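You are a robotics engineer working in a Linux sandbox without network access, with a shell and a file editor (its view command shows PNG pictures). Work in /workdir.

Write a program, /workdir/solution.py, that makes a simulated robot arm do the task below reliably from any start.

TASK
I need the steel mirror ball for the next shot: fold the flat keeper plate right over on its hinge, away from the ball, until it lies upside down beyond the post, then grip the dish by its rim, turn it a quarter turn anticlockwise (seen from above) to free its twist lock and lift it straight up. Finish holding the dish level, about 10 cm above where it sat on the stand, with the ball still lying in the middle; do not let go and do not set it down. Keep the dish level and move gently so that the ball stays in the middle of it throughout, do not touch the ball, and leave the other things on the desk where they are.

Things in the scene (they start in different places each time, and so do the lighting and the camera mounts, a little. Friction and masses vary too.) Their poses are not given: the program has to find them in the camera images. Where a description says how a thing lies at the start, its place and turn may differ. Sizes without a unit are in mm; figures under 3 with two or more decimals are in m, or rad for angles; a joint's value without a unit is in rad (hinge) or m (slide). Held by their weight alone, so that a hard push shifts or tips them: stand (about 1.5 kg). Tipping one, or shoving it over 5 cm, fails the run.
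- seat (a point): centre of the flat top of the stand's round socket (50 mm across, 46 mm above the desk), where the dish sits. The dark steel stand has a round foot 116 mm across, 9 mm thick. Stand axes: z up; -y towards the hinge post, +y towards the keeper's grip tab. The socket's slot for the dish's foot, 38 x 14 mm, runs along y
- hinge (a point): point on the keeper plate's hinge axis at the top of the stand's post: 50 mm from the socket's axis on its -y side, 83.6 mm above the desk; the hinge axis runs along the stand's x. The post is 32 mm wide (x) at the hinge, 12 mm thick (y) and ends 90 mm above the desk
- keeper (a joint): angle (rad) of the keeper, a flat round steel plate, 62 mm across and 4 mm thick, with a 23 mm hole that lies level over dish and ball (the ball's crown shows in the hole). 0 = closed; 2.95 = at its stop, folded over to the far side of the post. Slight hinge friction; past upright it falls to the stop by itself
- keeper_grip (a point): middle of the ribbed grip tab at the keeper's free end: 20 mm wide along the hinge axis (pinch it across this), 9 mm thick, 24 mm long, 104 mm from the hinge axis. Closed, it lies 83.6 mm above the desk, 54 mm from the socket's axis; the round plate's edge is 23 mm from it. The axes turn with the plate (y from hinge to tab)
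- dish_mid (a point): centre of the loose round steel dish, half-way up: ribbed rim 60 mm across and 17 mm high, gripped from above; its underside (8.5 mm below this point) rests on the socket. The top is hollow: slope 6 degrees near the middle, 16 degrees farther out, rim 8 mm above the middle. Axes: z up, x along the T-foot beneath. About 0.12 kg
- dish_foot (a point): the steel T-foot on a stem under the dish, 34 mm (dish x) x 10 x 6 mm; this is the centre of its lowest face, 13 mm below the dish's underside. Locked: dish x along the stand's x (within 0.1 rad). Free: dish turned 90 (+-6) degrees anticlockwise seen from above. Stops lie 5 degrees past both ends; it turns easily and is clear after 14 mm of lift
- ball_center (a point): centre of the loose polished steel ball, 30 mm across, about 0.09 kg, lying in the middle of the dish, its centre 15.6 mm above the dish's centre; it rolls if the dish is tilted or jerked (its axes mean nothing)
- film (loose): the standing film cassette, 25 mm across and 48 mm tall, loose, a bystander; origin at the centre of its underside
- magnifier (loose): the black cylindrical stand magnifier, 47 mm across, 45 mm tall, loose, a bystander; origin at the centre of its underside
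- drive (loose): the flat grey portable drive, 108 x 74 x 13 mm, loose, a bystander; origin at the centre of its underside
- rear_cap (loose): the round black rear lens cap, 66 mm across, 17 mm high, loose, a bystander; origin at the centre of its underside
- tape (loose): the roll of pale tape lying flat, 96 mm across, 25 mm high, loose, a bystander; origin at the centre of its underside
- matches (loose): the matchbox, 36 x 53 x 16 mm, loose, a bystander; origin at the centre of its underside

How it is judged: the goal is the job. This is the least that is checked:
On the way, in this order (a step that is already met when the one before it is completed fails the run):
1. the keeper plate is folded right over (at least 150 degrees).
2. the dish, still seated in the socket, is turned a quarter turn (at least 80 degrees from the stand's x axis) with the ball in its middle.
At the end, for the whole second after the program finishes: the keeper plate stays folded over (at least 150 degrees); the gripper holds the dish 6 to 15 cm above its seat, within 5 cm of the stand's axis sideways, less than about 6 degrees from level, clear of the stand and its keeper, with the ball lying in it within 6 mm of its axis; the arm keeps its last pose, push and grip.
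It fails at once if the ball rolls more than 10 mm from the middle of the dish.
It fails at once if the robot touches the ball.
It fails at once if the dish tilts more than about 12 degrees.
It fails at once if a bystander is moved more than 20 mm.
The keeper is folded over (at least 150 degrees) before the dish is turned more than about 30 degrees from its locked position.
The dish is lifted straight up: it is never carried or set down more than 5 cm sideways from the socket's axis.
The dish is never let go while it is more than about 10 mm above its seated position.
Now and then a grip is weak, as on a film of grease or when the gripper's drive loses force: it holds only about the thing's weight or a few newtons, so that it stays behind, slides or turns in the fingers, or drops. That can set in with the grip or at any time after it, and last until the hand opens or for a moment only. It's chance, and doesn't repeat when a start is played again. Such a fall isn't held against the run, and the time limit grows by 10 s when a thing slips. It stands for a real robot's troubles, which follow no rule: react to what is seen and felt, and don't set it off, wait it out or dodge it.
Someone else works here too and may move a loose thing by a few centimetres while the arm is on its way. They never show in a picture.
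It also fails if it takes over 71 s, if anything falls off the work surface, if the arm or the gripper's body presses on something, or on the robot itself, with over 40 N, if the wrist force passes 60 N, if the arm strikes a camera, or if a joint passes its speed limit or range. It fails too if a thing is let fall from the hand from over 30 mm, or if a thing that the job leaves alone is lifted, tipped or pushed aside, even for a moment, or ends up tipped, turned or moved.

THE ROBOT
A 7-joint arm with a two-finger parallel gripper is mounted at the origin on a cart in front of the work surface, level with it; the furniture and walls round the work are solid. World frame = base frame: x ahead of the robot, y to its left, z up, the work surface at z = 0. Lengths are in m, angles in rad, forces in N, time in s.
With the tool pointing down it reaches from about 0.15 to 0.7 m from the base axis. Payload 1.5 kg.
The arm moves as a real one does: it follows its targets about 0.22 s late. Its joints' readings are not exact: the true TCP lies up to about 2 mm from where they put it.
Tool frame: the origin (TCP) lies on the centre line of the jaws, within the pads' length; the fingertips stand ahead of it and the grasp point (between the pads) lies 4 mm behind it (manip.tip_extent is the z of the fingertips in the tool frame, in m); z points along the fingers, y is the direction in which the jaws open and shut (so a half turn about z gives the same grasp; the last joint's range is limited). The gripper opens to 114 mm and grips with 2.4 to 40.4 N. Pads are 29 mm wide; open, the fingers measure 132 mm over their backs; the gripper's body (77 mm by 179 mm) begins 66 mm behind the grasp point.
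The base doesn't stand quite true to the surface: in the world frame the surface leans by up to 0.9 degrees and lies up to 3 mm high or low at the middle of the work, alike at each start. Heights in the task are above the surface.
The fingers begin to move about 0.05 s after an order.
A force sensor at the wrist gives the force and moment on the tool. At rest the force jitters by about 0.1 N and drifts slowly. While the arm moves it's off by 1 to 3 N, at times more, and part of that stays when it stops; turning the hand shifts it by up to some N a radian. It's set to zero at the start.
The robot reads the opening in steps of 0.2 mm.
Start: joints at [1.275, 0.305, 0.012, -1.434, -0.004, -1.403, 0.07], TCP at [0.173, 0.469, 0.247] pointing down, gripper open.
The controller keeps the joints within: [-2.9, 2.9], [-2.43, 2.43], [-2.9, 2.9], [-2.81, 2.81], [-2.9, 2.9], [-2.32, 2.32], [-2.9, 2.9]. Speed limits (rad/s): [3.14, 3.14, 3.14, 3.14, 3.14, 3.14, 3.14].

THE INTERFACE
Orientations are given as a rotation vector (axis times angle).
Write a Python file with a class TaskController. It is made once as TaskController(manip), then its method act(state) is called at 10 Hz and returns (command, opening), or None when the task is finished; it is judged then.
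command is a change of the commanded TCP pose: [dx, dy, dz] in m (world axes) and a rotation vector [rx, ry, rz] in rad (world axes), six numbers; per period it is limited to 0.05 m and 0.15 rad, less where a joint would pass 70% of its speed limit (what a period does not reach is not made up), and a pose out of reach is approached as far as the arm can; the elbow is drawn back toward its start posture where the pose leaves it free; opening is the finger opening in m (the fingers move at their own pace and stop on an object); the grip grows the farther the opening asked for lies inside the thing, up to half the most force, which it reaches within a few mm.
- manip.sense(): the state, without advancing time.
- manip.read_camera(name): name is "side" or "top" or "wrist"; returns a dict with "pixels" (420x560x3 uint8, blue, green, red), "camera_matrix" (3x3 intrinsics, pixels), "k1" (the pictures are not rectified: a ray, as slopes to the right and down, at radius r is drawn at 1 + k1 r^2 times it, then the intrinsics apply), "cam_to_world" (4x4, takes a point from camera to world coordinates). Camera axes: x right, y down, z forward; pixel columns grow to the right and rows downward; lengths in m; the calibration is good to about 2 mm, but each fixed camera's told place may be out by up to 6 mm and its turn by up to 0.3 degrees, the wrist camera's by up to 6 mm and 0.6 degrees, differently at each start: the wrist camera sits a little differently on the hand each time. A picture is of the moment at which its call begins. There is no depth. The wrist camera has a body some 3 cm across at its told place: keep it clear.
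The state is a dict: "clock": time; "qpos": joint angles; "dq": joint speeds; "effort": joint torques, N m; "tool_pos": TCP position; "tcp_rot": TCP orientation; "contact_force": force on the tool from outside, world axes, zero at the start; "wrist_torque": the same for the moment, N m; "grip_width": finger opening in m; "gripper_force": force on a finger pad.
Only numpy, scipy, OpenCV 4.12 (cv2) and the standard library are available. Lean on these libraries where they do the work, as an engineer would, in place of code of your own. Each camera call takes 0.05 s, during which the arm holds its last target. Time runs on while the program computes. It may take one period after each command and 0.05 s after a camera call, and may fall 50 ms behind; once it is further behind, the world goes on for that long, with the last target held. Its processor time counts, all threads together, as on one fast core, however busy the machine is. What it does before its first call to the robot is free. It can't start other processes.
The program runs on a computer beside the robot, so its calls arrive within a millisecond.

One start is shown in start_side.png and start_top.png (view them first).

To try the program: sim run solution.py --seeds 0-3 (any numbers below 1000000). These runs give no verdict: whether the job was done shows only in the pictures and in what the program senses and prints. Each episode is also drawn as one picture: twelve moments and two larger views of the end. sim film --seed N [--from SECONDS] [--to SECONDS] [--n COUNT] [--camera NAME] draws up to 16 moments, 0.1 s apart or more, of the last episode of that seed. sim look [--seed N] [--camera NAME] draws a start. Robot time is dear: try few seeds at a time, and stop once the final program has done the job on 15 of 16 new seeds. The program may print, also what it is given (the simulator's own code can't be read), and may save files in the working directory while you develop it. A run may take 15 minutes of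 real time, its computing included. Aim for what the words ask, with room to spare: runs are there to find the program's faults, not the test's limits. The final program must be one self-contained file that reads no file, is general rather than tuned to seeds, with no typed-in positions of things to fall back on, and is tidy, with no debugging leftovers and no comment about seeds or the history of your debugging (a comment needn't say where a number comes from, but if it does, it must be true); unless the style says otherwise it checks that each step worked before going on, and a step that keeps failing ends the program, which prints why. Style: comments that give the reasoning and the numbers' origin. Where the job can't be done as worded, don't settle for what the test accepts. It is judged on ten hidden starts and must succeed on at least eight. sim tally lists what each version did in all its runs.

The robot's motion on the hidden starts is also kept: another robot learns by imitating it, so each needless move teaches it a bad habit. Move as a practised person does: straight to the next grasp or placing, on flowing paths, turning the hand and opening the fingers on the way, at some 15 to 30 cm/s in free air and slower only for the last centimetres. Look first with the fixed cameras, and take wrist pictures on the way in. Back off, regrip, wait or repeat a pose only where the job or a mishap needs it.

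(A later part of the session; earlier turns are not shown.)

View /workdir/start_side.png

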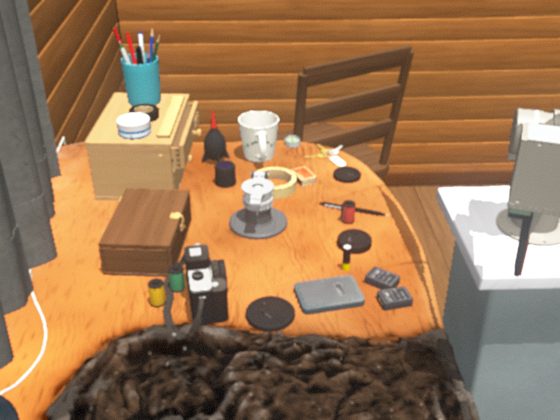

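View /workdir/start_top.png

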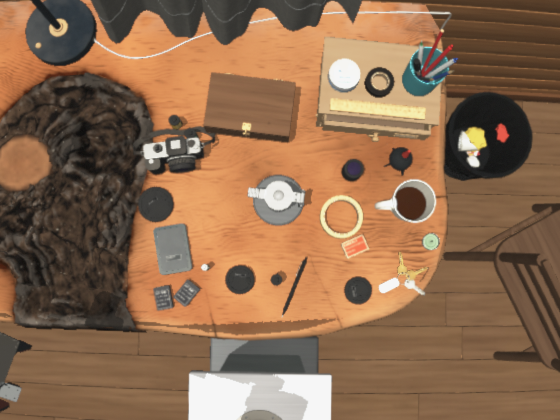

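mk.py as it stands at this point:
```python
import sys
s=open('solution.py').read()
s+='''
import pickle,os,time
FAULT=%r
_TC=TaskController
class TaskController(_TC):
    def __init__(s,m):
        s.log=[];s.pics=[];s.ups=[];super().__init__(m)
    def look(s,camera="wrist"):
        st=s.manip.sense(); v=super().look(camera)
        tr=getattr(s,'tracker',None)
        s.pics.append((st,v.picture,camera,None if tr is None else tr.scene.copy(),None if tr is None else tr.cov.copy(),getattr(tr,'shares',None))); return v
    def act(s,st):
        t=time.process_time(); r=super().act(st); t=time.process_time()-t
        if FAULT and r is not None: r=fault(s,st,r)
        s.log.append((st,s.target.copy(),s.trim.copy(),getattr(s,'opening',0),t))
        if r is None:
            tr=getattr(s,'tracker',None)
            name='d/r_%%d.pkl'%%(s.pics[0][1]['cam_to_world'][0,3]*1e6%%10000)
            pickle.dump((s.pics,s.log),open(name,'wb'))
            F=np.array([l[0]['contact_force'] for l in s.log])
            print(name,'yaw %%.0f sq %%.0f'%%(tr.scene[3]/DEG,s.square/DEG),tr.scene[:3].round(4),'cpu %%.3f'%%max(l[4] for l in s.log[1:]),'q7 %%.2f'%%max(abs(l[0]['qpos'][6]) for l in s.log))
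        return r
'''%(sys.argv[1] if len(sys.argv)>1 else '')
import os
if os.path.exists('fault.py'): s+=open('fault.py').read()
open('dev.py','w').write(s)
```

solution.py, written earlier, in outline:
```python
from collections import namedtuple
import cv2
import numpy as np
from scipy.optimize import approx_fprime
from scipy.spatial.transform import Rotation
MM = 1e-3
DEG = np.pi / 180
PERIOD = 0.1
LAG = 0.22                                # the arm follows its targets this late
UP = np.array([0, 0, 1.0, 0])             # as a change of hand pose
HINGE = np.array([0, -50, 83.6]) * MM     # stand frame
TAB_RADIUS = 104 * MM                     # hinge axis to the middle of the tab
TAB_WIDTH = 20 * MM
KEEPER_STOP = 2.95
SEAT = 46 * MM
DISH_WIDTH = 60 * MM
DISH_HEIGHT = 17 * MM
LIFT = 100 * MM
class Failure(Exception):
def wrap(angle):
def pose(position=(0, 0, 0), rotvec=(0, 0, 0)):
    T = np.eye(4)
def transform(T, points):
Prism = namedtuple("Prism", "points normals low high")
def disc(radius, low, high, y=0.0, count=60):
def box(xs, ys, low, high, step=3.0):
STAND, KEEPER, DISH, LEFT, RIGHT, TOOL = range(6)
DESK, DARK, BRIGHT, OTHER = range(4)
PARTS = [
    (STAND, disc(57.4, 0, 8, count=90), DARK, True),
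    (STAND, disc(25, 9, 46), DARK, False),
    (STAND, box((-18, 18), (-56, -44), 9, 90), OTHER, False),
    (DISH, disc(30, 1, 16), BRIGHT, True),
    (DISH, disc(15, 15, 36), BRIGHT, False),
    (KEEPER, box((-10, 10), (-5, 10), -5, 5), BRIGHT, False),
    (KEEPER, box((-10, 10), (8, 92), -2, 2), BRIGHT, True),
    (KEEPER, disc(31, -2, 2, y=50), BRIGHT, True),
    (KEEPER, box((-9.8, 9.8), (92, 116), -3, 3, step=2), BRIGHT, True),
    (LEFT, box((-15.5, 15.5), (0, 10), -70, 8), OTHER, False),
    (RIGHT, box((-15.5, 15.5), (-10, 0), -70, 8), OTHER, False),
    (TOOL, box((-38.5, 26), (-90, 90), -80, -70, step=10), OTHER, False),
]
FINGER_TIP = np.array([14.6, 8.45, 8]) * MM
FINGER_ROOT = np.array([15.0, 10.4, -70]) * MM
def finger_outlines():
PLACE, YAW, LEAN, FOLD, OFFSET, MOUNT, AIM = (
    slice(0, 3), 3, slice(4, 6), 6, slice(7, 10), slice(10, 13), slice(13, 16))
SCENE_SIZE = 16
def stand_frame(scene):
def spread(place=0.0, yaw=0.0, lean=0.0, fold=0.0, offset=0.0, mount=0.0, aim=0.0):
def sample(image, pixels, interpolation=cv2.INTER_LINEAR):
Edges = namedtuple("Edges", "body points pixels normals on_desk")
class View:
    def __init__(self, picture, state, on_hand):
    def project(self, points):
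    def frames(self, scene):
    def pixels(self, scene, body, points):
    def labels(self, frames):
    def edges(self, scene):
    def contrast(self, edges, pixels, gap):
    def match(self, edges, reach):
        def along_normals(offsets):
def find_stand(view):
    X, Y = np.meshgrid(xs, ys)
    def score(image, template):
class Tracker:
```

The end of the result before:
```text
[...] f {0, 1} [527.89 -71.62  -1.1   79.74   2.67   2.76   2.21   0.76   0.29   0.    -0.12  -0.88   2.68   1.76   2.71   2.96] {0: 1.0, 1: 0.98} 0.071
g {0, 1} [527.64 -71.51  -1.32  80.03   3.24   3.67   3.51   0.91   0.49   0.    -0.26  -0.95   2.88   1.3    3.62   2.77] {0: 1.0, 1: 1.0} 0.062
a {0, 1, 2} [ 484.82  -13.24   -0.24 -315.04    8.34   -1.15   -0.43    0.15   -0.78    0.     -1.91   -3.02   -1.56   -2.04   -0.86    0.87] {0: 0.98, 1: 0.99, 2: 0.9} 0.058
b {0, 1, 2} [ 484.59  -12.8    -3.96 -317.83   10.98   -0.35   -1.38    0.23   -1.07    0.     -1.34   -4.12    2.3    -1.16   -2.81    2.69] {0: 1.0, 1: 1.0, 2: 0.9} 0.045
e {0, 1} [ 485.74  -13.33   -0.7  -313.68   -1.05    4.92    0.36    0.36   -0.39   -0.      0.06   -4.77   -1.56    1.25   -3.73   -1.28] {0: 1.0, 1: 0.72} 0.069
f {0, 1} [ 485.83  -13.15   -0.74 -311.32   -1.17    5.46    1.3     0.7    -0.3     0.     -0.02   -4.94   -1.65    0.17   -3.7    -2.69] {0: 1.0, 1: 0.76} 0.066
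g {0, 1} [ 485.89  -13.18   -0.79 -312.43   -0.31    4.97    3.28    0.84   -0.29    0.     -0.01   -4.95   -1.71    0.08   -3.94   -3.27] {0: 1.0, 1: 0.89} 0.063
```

```bash
cd /workdir; python3 mk.py; sim run dev.py --seeds 2-3
cat > show.py <<'E'
import pickle,sys
from solution import *
np.set_printoptions(precision=1,suppress=True,linewidth=220,floatmode='fixed')
pics,log=pickle.load(open(sys.argv[1],'rb'))
a,b=(float(v) for v in sys.argv[2:4]) if len(sys.argv)>3 else (0,99)
for st,tg,trim,op,cpu in log:
    if a<=st['clock']<=b:
        x=Rotation.from_rotvec(st['tcp_rot']).as_matrix()
        print('%.2f'%st['clock'],'tg',np.r_[tg[:3]*1e3,tg[3]/DEG],'at',np.r_[st['tool_pos']*1e3,np.arctan2(x[1,0],x[0,0])/DEG],'F',st['contact_force'],'Mz %.2f'%st['wrist_torque'][2],'w %.1f/%.1f g %.1f'%(st['grip_width']*1e3,op*1e3,st['gripper_force']))
E
cat > sheet.py <<'E'
import pickle,sys,cv2,numpy as np
pics,log=pickle.load(open(sys.argv[1],'rb'))
a,b=(float(v) for v in sys.argv[2:4]) if len(sys.argv)>3 else (0,99)
P=[p for p in pics if p[2]=='wrist' and a<=p[0]['clock']<=b]
n=int(sys.argv[4]) if len(sys.argv)>4 else 20
P=[P[i] for i in np.linspace(0,len(P)-1,n).astype(int)]
ims=[cv2.putText(p[1]['pixels'][:,110:490].copy(),'%.2f'%p[0]['clock'],(5,25),0,.8,(255,255,255),2) for p in P]
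cv2.imwrite('d/s.png',np.vstack([np.hstack(ims[i:i+5]) for i in range(0,n,5)]))
E
```

```text
seed 2: ran (18.55 s)
  peaks (forces smoothed over 0.04 s; joint_speed as a share of its limit): {'wrist_N': 13.96, 'joint_speed': 0.32}
  printed:
    d/r_1226.pkl yaw -17 sq 90 [ 0.4879 -0.0067 -0.0009] cpu 0.273 q7 2.03
seed 3: ran (19.95 s)
  peaks (forces smoothed over 0.04 s; joint_speed as a share of its limit): {'wrist_N': 9.84, 'joint_speed': 0.3}
  printed:
    d/r_6433.pkl yaw 5 sq -90 [ 0.5298 -0.0648 -0.0013] cpu 0.204 q7 2.13
seed 2 drawn, picture: /workdir/pics/film_10_2.png
seed 3 drawn, picture: /workdir/pics/film_10_3.png
2 run
```

```bash
cd /workdir; python3 show.py d/r_1226.pkl; python3 sheet.py d/r_6433.pkl; cp d/s.png d/s2.png; python3 sheet.py d/r_1226.pkl
```

View /workdir/d/s.png

View /workdir/d/s2.png

View /workdir/pics/film_10_3.png

```text
0.00 tg [171.1 466.8 244.3  70.0] at [169.2 469.2 244.5  70.0] F [0.0 0.0 0.0] Mz -0.00 w 114.3/50.0 g 0.0
0.15 tg [176.7 459.7 243.9  70.0] at [169.2 469.2 244.5  70.0] F [-0.1  0.1 -0.2] Mz 0.00 w 111.8/50.0 g 0.0
0.25 tg [186.0 448.0 243.0  70.0] at [169.6 469.0 245.2  70.1] F [-0.3 -0.1  0.1] Mz 0.00 w 102.1/50.0 g 0.0
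0.35 tg [199.0 431.6 241.8  70.0] at [173.5 465.6 245.9  70.1] F [-0.8  0.1 -0.2] Mz 0.01 w 90.9/50.0 g 0.0
0.45 tg [215.4 410.9 240.1  70.0] at [180.8 458.1 245.6  70.0] F [-0.0  0.1 -0.6] Mz -0.00 w 79.6/50.0 g 0.0
0.55 tg [232.8 389.0 238.1  70.0] at [191.0 446.4 244.9  69.9] F [0.1 0.9 0.6] Mz -0.01 w 68.2/50.0 g 0.0
0.65 tg [250.1 367.1 235.9  70.0] at [204.0 430.8 243.7  69.8] F [-1.1  1.4  0.2] Mz 0.00 w 57.1/50.0 g 0.0
0.75 tg [267.5 345.2 233.5  70.0] at [219.4 412.2 242.2  69.8] F [ 0.2 -0.3 -0.3] Mz -0.01 w 50.9/50.0 g 0.0
0.85 tg [284.8 323.4 231.0  70.0] at [236.0 391.7 240.4  69.8] F [0.1 0.1 0.2] Mz -0.01 w 50.2/50.0 g 0.0
0.95 tg [302.1 301.6 228.1  70.0] at [253.1 370.5 238.3  69.8] F [-0.2  0.1  0.3] Mz -0.00 w 50.0/50.0 g 0.0
1.05 tg [319.4 279.8 225.1  70.0] at [270.2 349.0 235.9  69.9] F [ 0.1 -0.5  0.3] Mz -0.00 w 50.0/50.0 g 0.0
1.15 tg [336.7 258.0 221.7  70.0] at [287.4 327.3 233.3  69.9] F [-0.3 -0.6  1.4] Mz -0.00 w 50.0/50.0 g 0.0
1.25 tg [353.9 236.2 218.0  70.0] at [304.6 305.6 230.5  69.9] F [-0.2 -0.4 -0.6] Mz 0.01 w 50.0/50.0 g 0.0
1.35 tg [371.1 214.5 213.9  70.0] at [321.7 283.9 227.4  69.9] F [-1.0 -0.1 -1.6] Mz -0.00 w 50.0/50.0 g 0.0
1.45 tg [388.3 192.9 209.3  70.0] at [338.8 262.1 225.6  69.9] F [ 0.1  0.5 -1.1] Mz 0.00 w 50.0/50.0 g 0.0
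1.55 tg [405.4 171.3 204.1  70.0] at [355.8 240.4 222.6  69.9] F [ 0.3  0.6 -0.8] Mz 0.00 w 50.0/50.0 g 0.0
1.65 tg [422.4 149.8 198.2  70.0] at [372.5 218.5 218.0  69.9] F [-0.1  0.3  0.1] Mz -0.01 w 50.0/50.0 g 0.0
1.75 tg [439.0 128.9 191.4  70.0] at [387.7 196.0 212.0  69.9] F [-0.1 -0.8 -0.5] Mz 0.02 w 50.0/50.0 g 0.0
1.85 tg [454.2 109.7 184.0  70.0] at [403.4 174.2 206.6  69.9] F [ 0.2  0.2 -0.5] Mz 0.00 w 50.0/50.0 g 0.0
1.95 tg [470.5  84.5 170.9  71.1] at [420.1 153.2 200.8  69.9] F [-1.4  0.2  0.1] Mz 0.01 w 50.0/50.0 g 0.0
2.10 tg [481.7  70.3 161.1  71.2] at [443.6 123.2 191.6  69.7] F [ 0.7 -0.1 -0.3] Mz -0.02 w 50.0/50.0 g 0.0
2.20 tg [494.7  53.7 144.0  71.2] at [455.4 105.9 183.9  70.1] F [-0.3  0.9 -0.5] Mz -0.00 w 50.0/50.0 g 0.0
2.35 tg [500.4  46.4 131.5  71.2] at [473.3  80.7 171.1  70.5] F [0.1 0.7 0.5] Mz -0.00 w 50.0/50.0 g 0.0
2.45 tg [503.1  39.4 113.3  71.6] at [482.8  66.1 160.9  70.5] F [-0.5 -0.1 -0.0] Mz 0.01 w 50.0/50.0 g 0.0
2.60 tg [504.1  38.1 102.8  71.6] at [494.8  50.7 143.8  70.6] F [ 0.2 -0.3  0.5] Mz -0.01 w 50.0/50.0 g 0.0
2.70 tg [503.5  37.5  90.8  71.8] at [501.0  45.6 132.7  71.0] F [-0.3 -0.4  0.2] Mz -0.00 w 50.0/50.0 g 0.0
2.85 tg [503.5  37.5  85.1  71.8] at [506.1  41.0 114.6  71.3] F [-0.5  0.3 -0.1] Mz 0.00 w 50.0/50.0 g 0.0
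2.95 tg [502.7  37.5  81.9  71.9] at [505.7  39.7 104.1  71.5] F [-0.1 -0.4  0.1] Mz -0.01 w 50.0/50.0 g 0.0
3.10 tg [502.7  37.5  79.9  71.9] at [505.6  39.1  92.0  71.7] F [ 0.2  0.2 -0.4] Mz -0.01 w 50.0/50.0 g 0.0
3.20 tg [502.7  37.5  79.9  71.9] at [505.3  38.8  87.2  71.8] F [-0.1 -0.3  0.3] Mz 0.00 w 50.0/50.0 g 0.0
3.30 tg [502.7  37.5  79.9  71.9] at [504.8  38.8  83.7  71.9] F [ 0.3 -0.5  0.2] Mz -0.00 w 50.0/50.0 g 0.0
3.40 tg [502.5  37.4  80.0  71.9] at [504.2  39.1  81.5  72.1] F [ 0.2 -0.1  0.2] Mz 0.01 w 50.0/50.0 g 0.0
3.55 tg [502.5  37.4  80.0  71.9] at [503.5  38.2  79.4  72.1] F [ 0.4 -0.2  0.3] Mz -0.02 w 50.0/50.0 g 0.0
3.65 tg [502.5  37.4  80.0  71.9] at [503.0  37.3  78.3  72.0] F [ 0.2 -0.3  0.2] Mz 0.02 w 50.0/50.0 g 0.0
3.75 tg [502.5  37.4  80.0  71.9] at [502.5  36.5  77.4  71.9] F [-0.0  0.0  0.4] Mz -0.02 w 50.0/50.0 g 0.0
3.85 tg [502.5  37.4  80.0  71.9] at [502.1  36.2  77.0  71.9] F [-0.1  0.1  0.4] Mz 0.01 w 50.0/50.0 g 0.0
3.95 tg [502.5  37.4  80.0  71.9] at [502.3  36.1  77.9  71.8] F [0.2 0.1 0.4] Mz 0.01 w 50.0/50.0 g 0.0
4.05 tg [502.5  37.4  80.0  71.9] at [502.7  36.3  78.9  71.8] F [ 0.6 -0.3 -0.1] Mz 0.01 w 50.0/18.5 g 0.0
4.15 tg [502.5  37.4  80.0  71.9] at [502.8  36.6  79.9  71.8] F [-0.1 -0.0  0.2] Mz -0.00 w 47.6/18.5 g 0.0
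4.25 tg [502.5  37.4  80.0  71.9] at [502.8  36.9  80.6  71.9] F [ 0.1 -0.0  0.1] Mz -0.00 w 37.8/18.5 g 0.0
4.35 tg [502.5  37.4  80.0  71.9] at [502.7  37.2  81.0  71.9] F [ 0.1 -0.0  0.1] Mz -0.00 w 26.6/18.5 g 0.0
4.45 tg [502.5  37.4  80.0  71.9] at [502.6  37.4  81.1  72.0] F [0.4 0.1 0.1] Mz 0.05 w 19.9/18.5 g 20.2
4.55 tg [502.5  37.4  80.0  71.9] at [502.6  37.4  81.1  72.0] F [ 0.6 -0.2  0.3] Mz 0.05 w 19.9/18.5 g 20.2
4.65 tg [502.5  37.4  80.0  71.9] at [502.6  37.4  81.1  72.0] F [ 0.6 -0.3  0.9] Mz 0.06 w 19.9/18.5 g 20.2
4.75 tg [502.5  37.2  84.8  71.9] at [502.6  37.4  81.0  72.0] F [ 0.4 -0.3  1.7] Mz 0.04 w 19.9/18.5 g 20.2
4.90 tg [502.0  35.5  98.0  71.9] at [502.6  37.4  81.0  72.0] F [ 0.5 -0.4  1.7] Mz 0.09 w 19.9/18.5 g 20.2
5.05 tg [500.1  29.2 119.2  71.9] at [502.7  37.4  81.9  71.9] F [ 0.4 -0.5 -2.7] Mz 0.11 w 19.9/18.5 g 20.2
5.20 tg [496.2  16.9 141.1  71.9] at [502.3  36.8  90.1  72.0] F [ 3.7 -0.4 -4.6] Mz 0.11 w 19.9/18.5 g 20.2
5.35 tg [490.7  -0.1 159.3  71.9] at [500.6  33.6 107.3  71.9] F [ 2.8  0.9 -3.9] Mz 0.13 w 19.9/18.5 g 20.2
5.50 tg [484.1 -20.8 172.5  71.9] at [498.1  25.5 127.7  71.9] F [ 1.4  1.1 -3.5] Mz 0.07 w 19.9/18.5 g 20.2
5.65 tg [476.6 -43.9 180.1  71.9] at [494.0  12.6 147.2  72.0] F [ 2.3  2.5 -2.8] Mz -0.01 w 19.9/18.5 g 20.2
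5.80 tg [468.7 -68.0 181.6  71.9] at [488.2  -5.3 163.8  71.9] F [2.0 4.3 0.6] Mz 0.01 w 19.9/18.5 g 20.2
5.95 tg [461.0 -91.8 176.8  71.9] at [481.2 -26.8 175.7  71.9] F [-0.0  4.9  3.5] Mz 0.01 w 19.9/18.5 g 20.2
6.10 tg [ 453.7 -113.7  166.2   71.9] at [472.7 -52.2 182.4  72.0] F [-1.2  3.7  3.7] Mz 0.02 w 19.9/18.5 g 20.2
6.25 tg [ 447.5 -132.5  150.2   71.9] at [464.1 -78.0 182.2  72.0] F [-1.7  1.6  6.0] Mz 0.03 w 19.9/18.5 g 20.2
6.40 tg [ 442.8 -146.7  130.6   71.9] at [ 456.0 -101.8  175.7   71.9] F [-1.8  1.6  2.7] Mz 0.06 w 19.9/18.5 g 20.2
6.55 tg [ 440.2 -154.4  113.3   71.9] at [ 449.0 -122.4  164.2   72.0] F [-0.6  1.5  3.0] Mz 0.08 w 19.9/18.5 g 20.2
6.70 tg [ 439.0 -157.7  101.5   71.9] at [ 443.3 -141.2  146.7   71.8] F [-1.6  1.1  2.1] Mz 0.15 w 19.9/18.5 g 20.2
6.85 tg [ 438.7 -158.7   96.8   71.9] at [ 439.2 -153.9  127.6   71.7] F [-2.2 -0.8  3.4] Mz 0.17 w 19.9/18.5 g 20.2
7.00 tg [ 438.6 -158.9   95.4   71.9] at [ 437.5 -160.8  111.6   71.8] F [-2.1 -2.2  2.6] Mz 0.18 w 19.9/18.5 g 20.2
7.15 tg [ 438.6 -158.9   95.4   71.9] at [ 436.8 -163.5  101.9   71.6] F [-2.5 -3.3  3.1] Mz 0.17 w 19.9/18.5 g 20.2
7.25 tg [ 438.6 -158.9   95.4   71.9] at [ 437.9 -163.2   98.3   71.8] F [-2.9 -4.5  3.0] Mz 0.21 w 19.9/18.5 g 20.2
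7.35 tg [ 438.6 -158.9   95.4   71.9] at [ 439.3 -160.8   96.0   71.9] F [-2.6 -3.2  5.2] Mz 0.14 w 19.9/18.5 g 20.2
7.45 tg [ 438.6 -158.9   95.4   71.9] at [ 440.3 -160.3   95.9   72.0] F [-3.0 -4.3  8.4] Mz 0.16 w 19.9/18.5 g 20.2
7.55 tg [ 438.6 -158.9   95.4   71.9] at [ 440.3 -160.4   95.7   72.0] F [-3.7 -4.2 11.8] Mz 0.17 w 19.9/74.0 g 20.2
7.70 tg [ 438.6 -158.9   95.4   71.9] at [ 442.6 -157.0   93.4   71.2] F [-0.4 -1.7 -1.1] Mz 0.01 w 22.3/74.0 g 0.0
7.80 tg [ 438.6 -158.9   95.4   71.9] at [ 445.1 -147.0   91.5   72.3] F [ 0.9  3.3 -0.1] Mz -0.00 w 32.1/74.0 g 0.0
7.90 tg [ 438.8 -158.4  102.3   71.8] at [ 441.4 -152.3   91.1   72.2] F [-0.6 -0.4 -0.4] Mz 0.00 w 43.1/74.0 g 0.0
8.05 tg [ 439.8 -155.2  113.1   71.1] at [ 438.5 -154.7   91.5   72.1] F [0.3 0.2 0.1] Mz -0.01 w 60.1/74.0 g 0.0
8.15 tg [ 444.4 -141.0  132.1   67.6] at [ 437.9 -155.7   94.2   72.1] F [ 0.3 -0.5 -0.1] Mz 0.02 w 70.8/74.0 g 0.0
8.30 tg [ 448.6 -128.2  141.4   64.2] at [ 435.7 -155.2  104.6   71.3] F [-0.7 -0.1 -0.5] Mz 0.01 w 73.9/74.0 g 0.0
8.40 tg [ 455.0 -108.3  150.1   58.7] at [ 439.0 -149.8  115.5   69.7] F [ 0.7 -0.3 -0.2] Mz -0.01 w 74.1/74.0 g 0.0
8.55 tg [459.3 -95.2 153.3  54.8] at [ 444.7 -135.2  131.2   66.4] F [ 1.0  0.4 -0.4] Mz -0.00 w 74.1/74.0 g 0.0
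8.65 tg [466.5 -71.7 154.9  49.6] at [ 448.4 -123.9  139.1   63.1] F [ 0.2 -0.9  0.1] Mz -0.00 w 74.1/74.0 g 0.0
8.80 tg [470.7 -58.7 153.4  45.7] at [ 455.4 -102.6  147.4   58.0] F [ 0.2 -0.5  0.9] Mz -0.01 w 74.1/74.0 g 0.0
8.90 tg [476.6 -40.3 146.5  39.9] at [459.7 -89.0 150.6  54.5] F [0.1 0.3 0.4] Mz -0.02 w 74.1/74.0 g 0.0
9.05 tg [480.2 -29.0 138.6  36.3] at [466.6 -67.6 154.0  48.9] F [-0.2 -0.8  1.0] Mz -0.01 w 74.1/74.0 g 0.0
9.15 tg [484.6 -16.2 120.6  32.2] at [470.2 -55.1 152.4  45.2] F [ 0.7 -1.4 -0.1] Mz 0.00 w 74.1/74.0 g 0.0
9.30 tg [486.3 -10.9 105.6  31.3] at [476.3 -36.3 145.2  39.6] F [ 0.5 -0.3  0.3] Mz 0.00 w 74.1/74.0 g 0.0
9.40 tg [487.7  -8.0  84.6  31.3] at [482.4 -26.8 137.7  36.3] F [0.2 0.2 1.4] Mz -0.03 w 74.1/74.0 g 0.0
9.55 tg [487.9  -7.2  73.0  31.3] at [487.2 -15.4 120.4  33.1] F [ 0.7 -0.1 -0.2] Mz -0.01 w 74.1/74.0 g 0.0
9.65 tg [488.0  -7.2  59.3  31.3] at [488.0 -11.8 106.9  32.0] F [ 1.0 -1.2  0.5] Mz 0.01 w 74.1/74.0 g 0.0
9.80 tg [488.0  -7.2  52.8  31.3] at [489.0  -8.2  87.4  31.5] F [ 0.2 -0.6  0.0] Mz -0.01 w 74.1/74.0 g 0.0
9.90 tg [487.8  -7.4  47.8  31.3] at [488.9  -7.0  75.2  31.5] F [ 0.0 -0.6  0.0] Mz -0.01 w 74.1/74.0 g 0.0
10.05 tg [487.8  -7.4  45.4  31.3] at [487.9  -6.3  60.4  31.5] F [-0.0  0.0  0.7] Mz 0.01 w 74.1/74.0 g 0.0
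10.15 tg [487.6  -7.5  44.9  31.3] at [487.6  -6.7  54.1  31.4] F [-0.1 -0.1 -0.3] Mz -0.01 w 74.1/74.0 g 0.0
10.30 tg [487.6  -7.5  44.9  31.3] at [487.2  -7.3  47.7  31.3] F [ 0.3 -0.4 -0.4] Mz -0.01 w 74.1/74.0 g 0.0
10.40 tg [487.6  -7.5  44.9  31.3] at [487.1  -7.5  45.6  31.3] F [-0.3 -0.1 -0.0] Mz -0.01 w 74.1/74.0 g 0.0
10.50 tg [487.5  -7.5  45.1  31.3] at [487.2  -7.8  44.6  31.3] F [-0.1 -0.1  0.1] Mz 0.00 w 74.1/74.0 g 0.0
10.65 tg [487.5  -7.5  45.1  31.3] at [487.3  -8.0  43.9  31.3] F [ 0.0 -0.1 -0.0] Mz -0.01 w 74.1/74.0 g 0.0
10.75 tg [487.5  -7.5  45.1  31.3] at [487.3  -8.0  43.7  31.3] F [ 0.1 -0.0 -0.1] Mz -0.01 w 74.1/74.0 g 0.0
10.85 tg [487.5  -7.5  45.1  31.3] at [487.4  -7.9  43.6  31.3] F [-0.0 -0.3  0.1] Mz -0.00 w 74.1/74.0 g 0.0
10.95 tg [487.5  -7.5  45.1  31.3] at [487.5  -7.8  43.5  31.3] F [ 0.0 -0.3  0.2] Mz 0.01 w 74.1/74.0 g 0.0
11.05 tg [487.5  -7.5  45.1  31.3] at [487.4  -7.7  43.4  31.3] F [ 0.0 -0.2  0.2] Mz -0.01 w 74.1/74.0 g 0.0
11.15 tg [487.5  -7.5  45.1  31.3] at [487.2  -7.7  43.3  31.3] F [ 0.0 -0.2 -0.1] Mz -0.01 w 74.1/52.0 g 0.0
11.25 tg [487.5  -7.5  45.1  31.3] at [487.0  -7.6  43.2  31.3] F [-0.1 -0.1 -0.1] Mz -0.00 w 71.6/52.0 g 0.0
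11.35 tg [487.5  -7.5  45.1  31.3] at [487.1  -7.5  43.9  31.3] F [-0.1 -0.3  0.0] Mz -0.00 w 61.8/52.0 g 0.0
11.45 tg [487.5  -7.5  45.1  31.3] at [487.0  -7.3  44.4  31.3] F [-0.1 -0.2 -1.7] Mz -0.01 w 59.4/52.0 g 20.2
11.55 tg [487.5  -7.5  45.1  31.3] at [487.1  -7.4  45.2  31.3] F [ 0.0 -0.2 -1.6] Mz -0.00 w 59.4/52.0 g 20.2
11.65 tg [487.5  -7.5  45.1  31.3] at [487.1  -7.4  45.8  31.3] F [-0.1 -0.3 -1.8] Mz 0.00 w 59.4/52.0 g 20.2
11.75 tg [487.5  -7.5  45.1  31.3] at [487.1  -7.4  46.1  31.3] F [ 0.1 -0.2 -2.5] Mz -0.01 w 59.4/52.0 g 20.2
11.85 tg [487.5  -7.5  45.1  32.9] at [487.2  -7.4  46.1  31.3] F [ 0.0 -0.2 -2.7] Mz -0.00 w 59.4/52.0 g 20.2
12.00 tg [487.5  -7.5  45.1  37.5] at [487.1  -7.4  46.1  31.3] F [ 0.0 -0.2 -2.8] Mz -0.01 w 59.4/52.0 g 20.2
12.15 tg [487.5  -7.5  45.1  44.3] at [487.5  -7.5  46.1  32.3] F [-0.2  0.2 -3.8] Mz -0.00 w 59.4/52.0 g 20.2
12.30 tg [487.5  -7.5  45.1  51.2] at [488.5  -7.4  46.1  35.4] F [-0.2 -0.3 -4.0] Mz -0.02 w 59.4/52.0 g 20.2
12.45 tg [487.5  -7.5  45.1  58.0] at [488.8  -7.6  46.1  40.7] F [-0.1 -0.3 -3.6] Mz -0.01 w 59.4/52.0 g 20.2
12.60 tg [487.5  -7.5  45.1  64.9] at [489.0  -7.7  46.1  46.9] F [-0.6 -0.7 -3.7] Mz -0.00 w 59.4/52.0 g 20.2
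12.75 tg [487.5  -7.5  45.1  71.8] at [489.0  -7.8  46.2  53.6] F [ 0.7  0.0 -2.7] Mz 0.00 w 59.4/52.0 g 20.2
12.90 tg [487.5  -7.5  45.1  78.7] at [488.9  -7.8  46.2  60.5] F [-0.4  0.3 -2.9] Mz -0.01 w 59.4/52.0 g 20.2
13.05 tg [487.5  -7.5  45.1  85.5] at [488.9  -7.8  46.2  67.5] F [ 0.2  0.3 -2.3] Mz 0.01 w 59.4/52.0 g 20.2
13.20 tg [487.5  -7.5  45.1  92.4] at [488.8  -7.8  46.2  74.5] F [ 0.3 -0.4 -2.4] Mz -0.01 w 59.4/52.0 g 20.2
13.35 tg [487.5  -7.5  45.1  99.3] at [488.8  -7.7  46.2  81.6] F [ 0.2  0.2 -2.7] Mz -0.00 w 59.4/52.0 g 20.2
13.50 tg [487.5  -7.5  45.1 106.1] at [488.6  -7.7  46.1  88.6] F [ 0.3 -0.0 -1.8] Mz -0.00 w 59.4/52.0 g 20.2
13.65 tg [487.5  -7.5  45.1 112.2] at [488.5  -7.7  45.9  95.7] F [ 0.4 -0.2 -1.3] Mz 0.01 w 59.4/52.0 g 20.2
13.80 tg [487.5  -7.5  45.1 116.7] at [488.3  -7.7  45.8 102.6] F [-0.0 -0.3 -1.7] Mz -0.00 w 59.4/52.0 g 20.2
13.95 tg [487.5  -7.5  45.1 119.7] at [488.2  -7.7  45.7 109.0] F [-0.0  0.3 -1.6] Mz -0.00 w 59.4/52.0 g 20.2
14.10 tg [487.5  -7.5  45.1 120.8] at [488.0  -7.7  45.6 114.3] F [ 0.7 -0.1 -1.7] Mz -0.00 w 59.4/52.0 g 20.2
14.25 tg [487.5  -7.5  45.1 121.3] at [487.9  -7.7  45.5 118.1] F [ 0.1  0.3 -1.9] Mz 0.01 w 59.4/52.0 g 20.2
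14.40 tg [487.5  -7.5  45.1 121.3] at [487.6  -7.6  45.2 120.2] F [ 0.2 -0.1 -2.0] Mz -0.01 w 59.4/52.0 g 20.2
14.50 tg [487.5  -7.5  45.1 121.3] at [487.3  -7.5  45.1 121.0] F [ 0.2  0.0 -1.8] Mz 0.01 w 59.4/52.0 g 20.2
14.60 tg [487.5  -7.5  45.1 121.3] at [486.9  -7.5  45.0 121.4] F [ 0.1  0.4 -1.6] Mz -0.00 w 59.4/52.0 g 20.2
14.70 tg [487.5  -7.5  45.1 121.3] at [486.8  -7.5  44.9 121.5] F [ 0.4  0.2 -1.6] Mz 0.00 w 59.4/52.0 g 20.2
14.80 tg [487.5  -7.5  45.1 121.3] at [486.9  -7.3  44.9 121.6] F [ 0.2  0.1 -1.8] Mz -0.01 w 59.4/52.0 g 20.2
14.90 tg [487.5  -7.5  46.5 121.3] at [486.8  -7.3  45.0 121.6] F [ 0.9  0.0 -1.8] Mz -0.01 w 59.4/52.0 g 20.2
15.05 tg [487.5  -7.5  49.6 121.3] at [486.8  -7.3  45.1 121.5] F [ 0.8  0.0 -1.7] Mz 0.00 w 59.4/52.0 g 20.2
15.20 tg [487.5  -7.5  55.2 121.3] at [486.8  -7.2  45.3 121.4] F [ 0.8  0.3 -2.2] Mz -0.02 w 59.4/52.0 g 20.2
15.35 tg [487.5  -7.5  63.1 121.3] at [486.9  -7.2  46.6 121.3] F [ 0.9  0.1 -3.5] Mz 0.01 w 59.4/52.0 g 20.2
15.50 tg [487.5  -7.5  73.2 121.3] at [487.0  -7.6  49.2 121.3] F [ 1.4  0.1 -2.4] Mz 0.04 w 59.4/52.0 g 20.2
15.65 tg [487.5  -7.5  85.6 121.3] at [486.7  -8.8  56.6 121.1] F [ 1.4  0.1 -2.2] Mz 0.02 w 59.4/52.0 g 20.2
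15.80 tg [487.5  -7.5 100.1 121.3] at [484.4  -8.6  66.2 121.1] F [-0.1  0.9 -1.5] Mz 0.01 w 59.4/52.0 g 20.2
15.95 tg [487.5  -7.5 115.1 121.3] at [487.1  -7.0  78.5 121.3] F [ 1.2  0.0 -1.8] Mz 0.01 w 59.4/52.0 g 20.2
16.10 tg [487.5  -7.5 130.1 121.3] at [487.6  -5.0  92.2 121.5] F [-0.4  1.5 -2.0] Mz 0.01 w 59.4/52.0 g 20.2
16.25 tg [487.5  -7.5 140.9 121.3] at [487.7  -6.3 106.8 121.4] F [ 0.1 -0.2 -1.8] Mz 0.01 w 59.4/52.0 g 20.2
16.40 tg [487.5  -7.5 144.8 121.3] at [487.8  -7.0 121.5 121.4] F [ 0.7 -0.2 -2.0] Mz 0.00 w 59.4/52.0 g 20.2
16.55 tg [487.5  -7.5 145.1 121.3] at [488.1  -7.5 133.9 121.3] F [ 0.3 -0.4 -1.9] Mz -0.01 w 59.4/52.0 g 20.2
16.70 tg [487.5  -7.5 145.1 121.3] at [488.0  -7.6 141.4 121.3] F [-0.3  0.1 -1.7] Mz 0.02 w 59.4/52.0 g 20.2
16.80 tg [487.5  -7.5 145.1 121.3] at [487.8  -7.6 143.9 121.3] F [-0.3 -0.1 -1.9] Mz -0.00 w 59.4/52.0 g 20.2
16.90 tg [487.5  -7.5 145.1 121.3] at [487.7  -7.6 145.1 121.3] F [-0.1 -0.1 -1.3] Mz -0.00 w 59.4/52.0 g 20.2
17.00 tg [487.5  -7.5 145.1 121.3] at [487.6  -7.6 145.8 121.3] F [ 0.2 -0.2 -2.0] Mz 0.01 w 59.4/52.0 g 20.2
17.10 tg [487.5  -7.5 145.1 121.3] at [487.5  -7.5 146.2 121.3] F [ 0.1  0.3 -2.1] Mz -0.00 w 59.4/52.0 g 20.2
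17.20 tg [487.5  -7.5 145.1 121.3] at [487.5  -7.5 146.5 121.3] F [-0.0  0.1 -2.1] Mz -0.01 w 59.4/52.0 g 20.2
```

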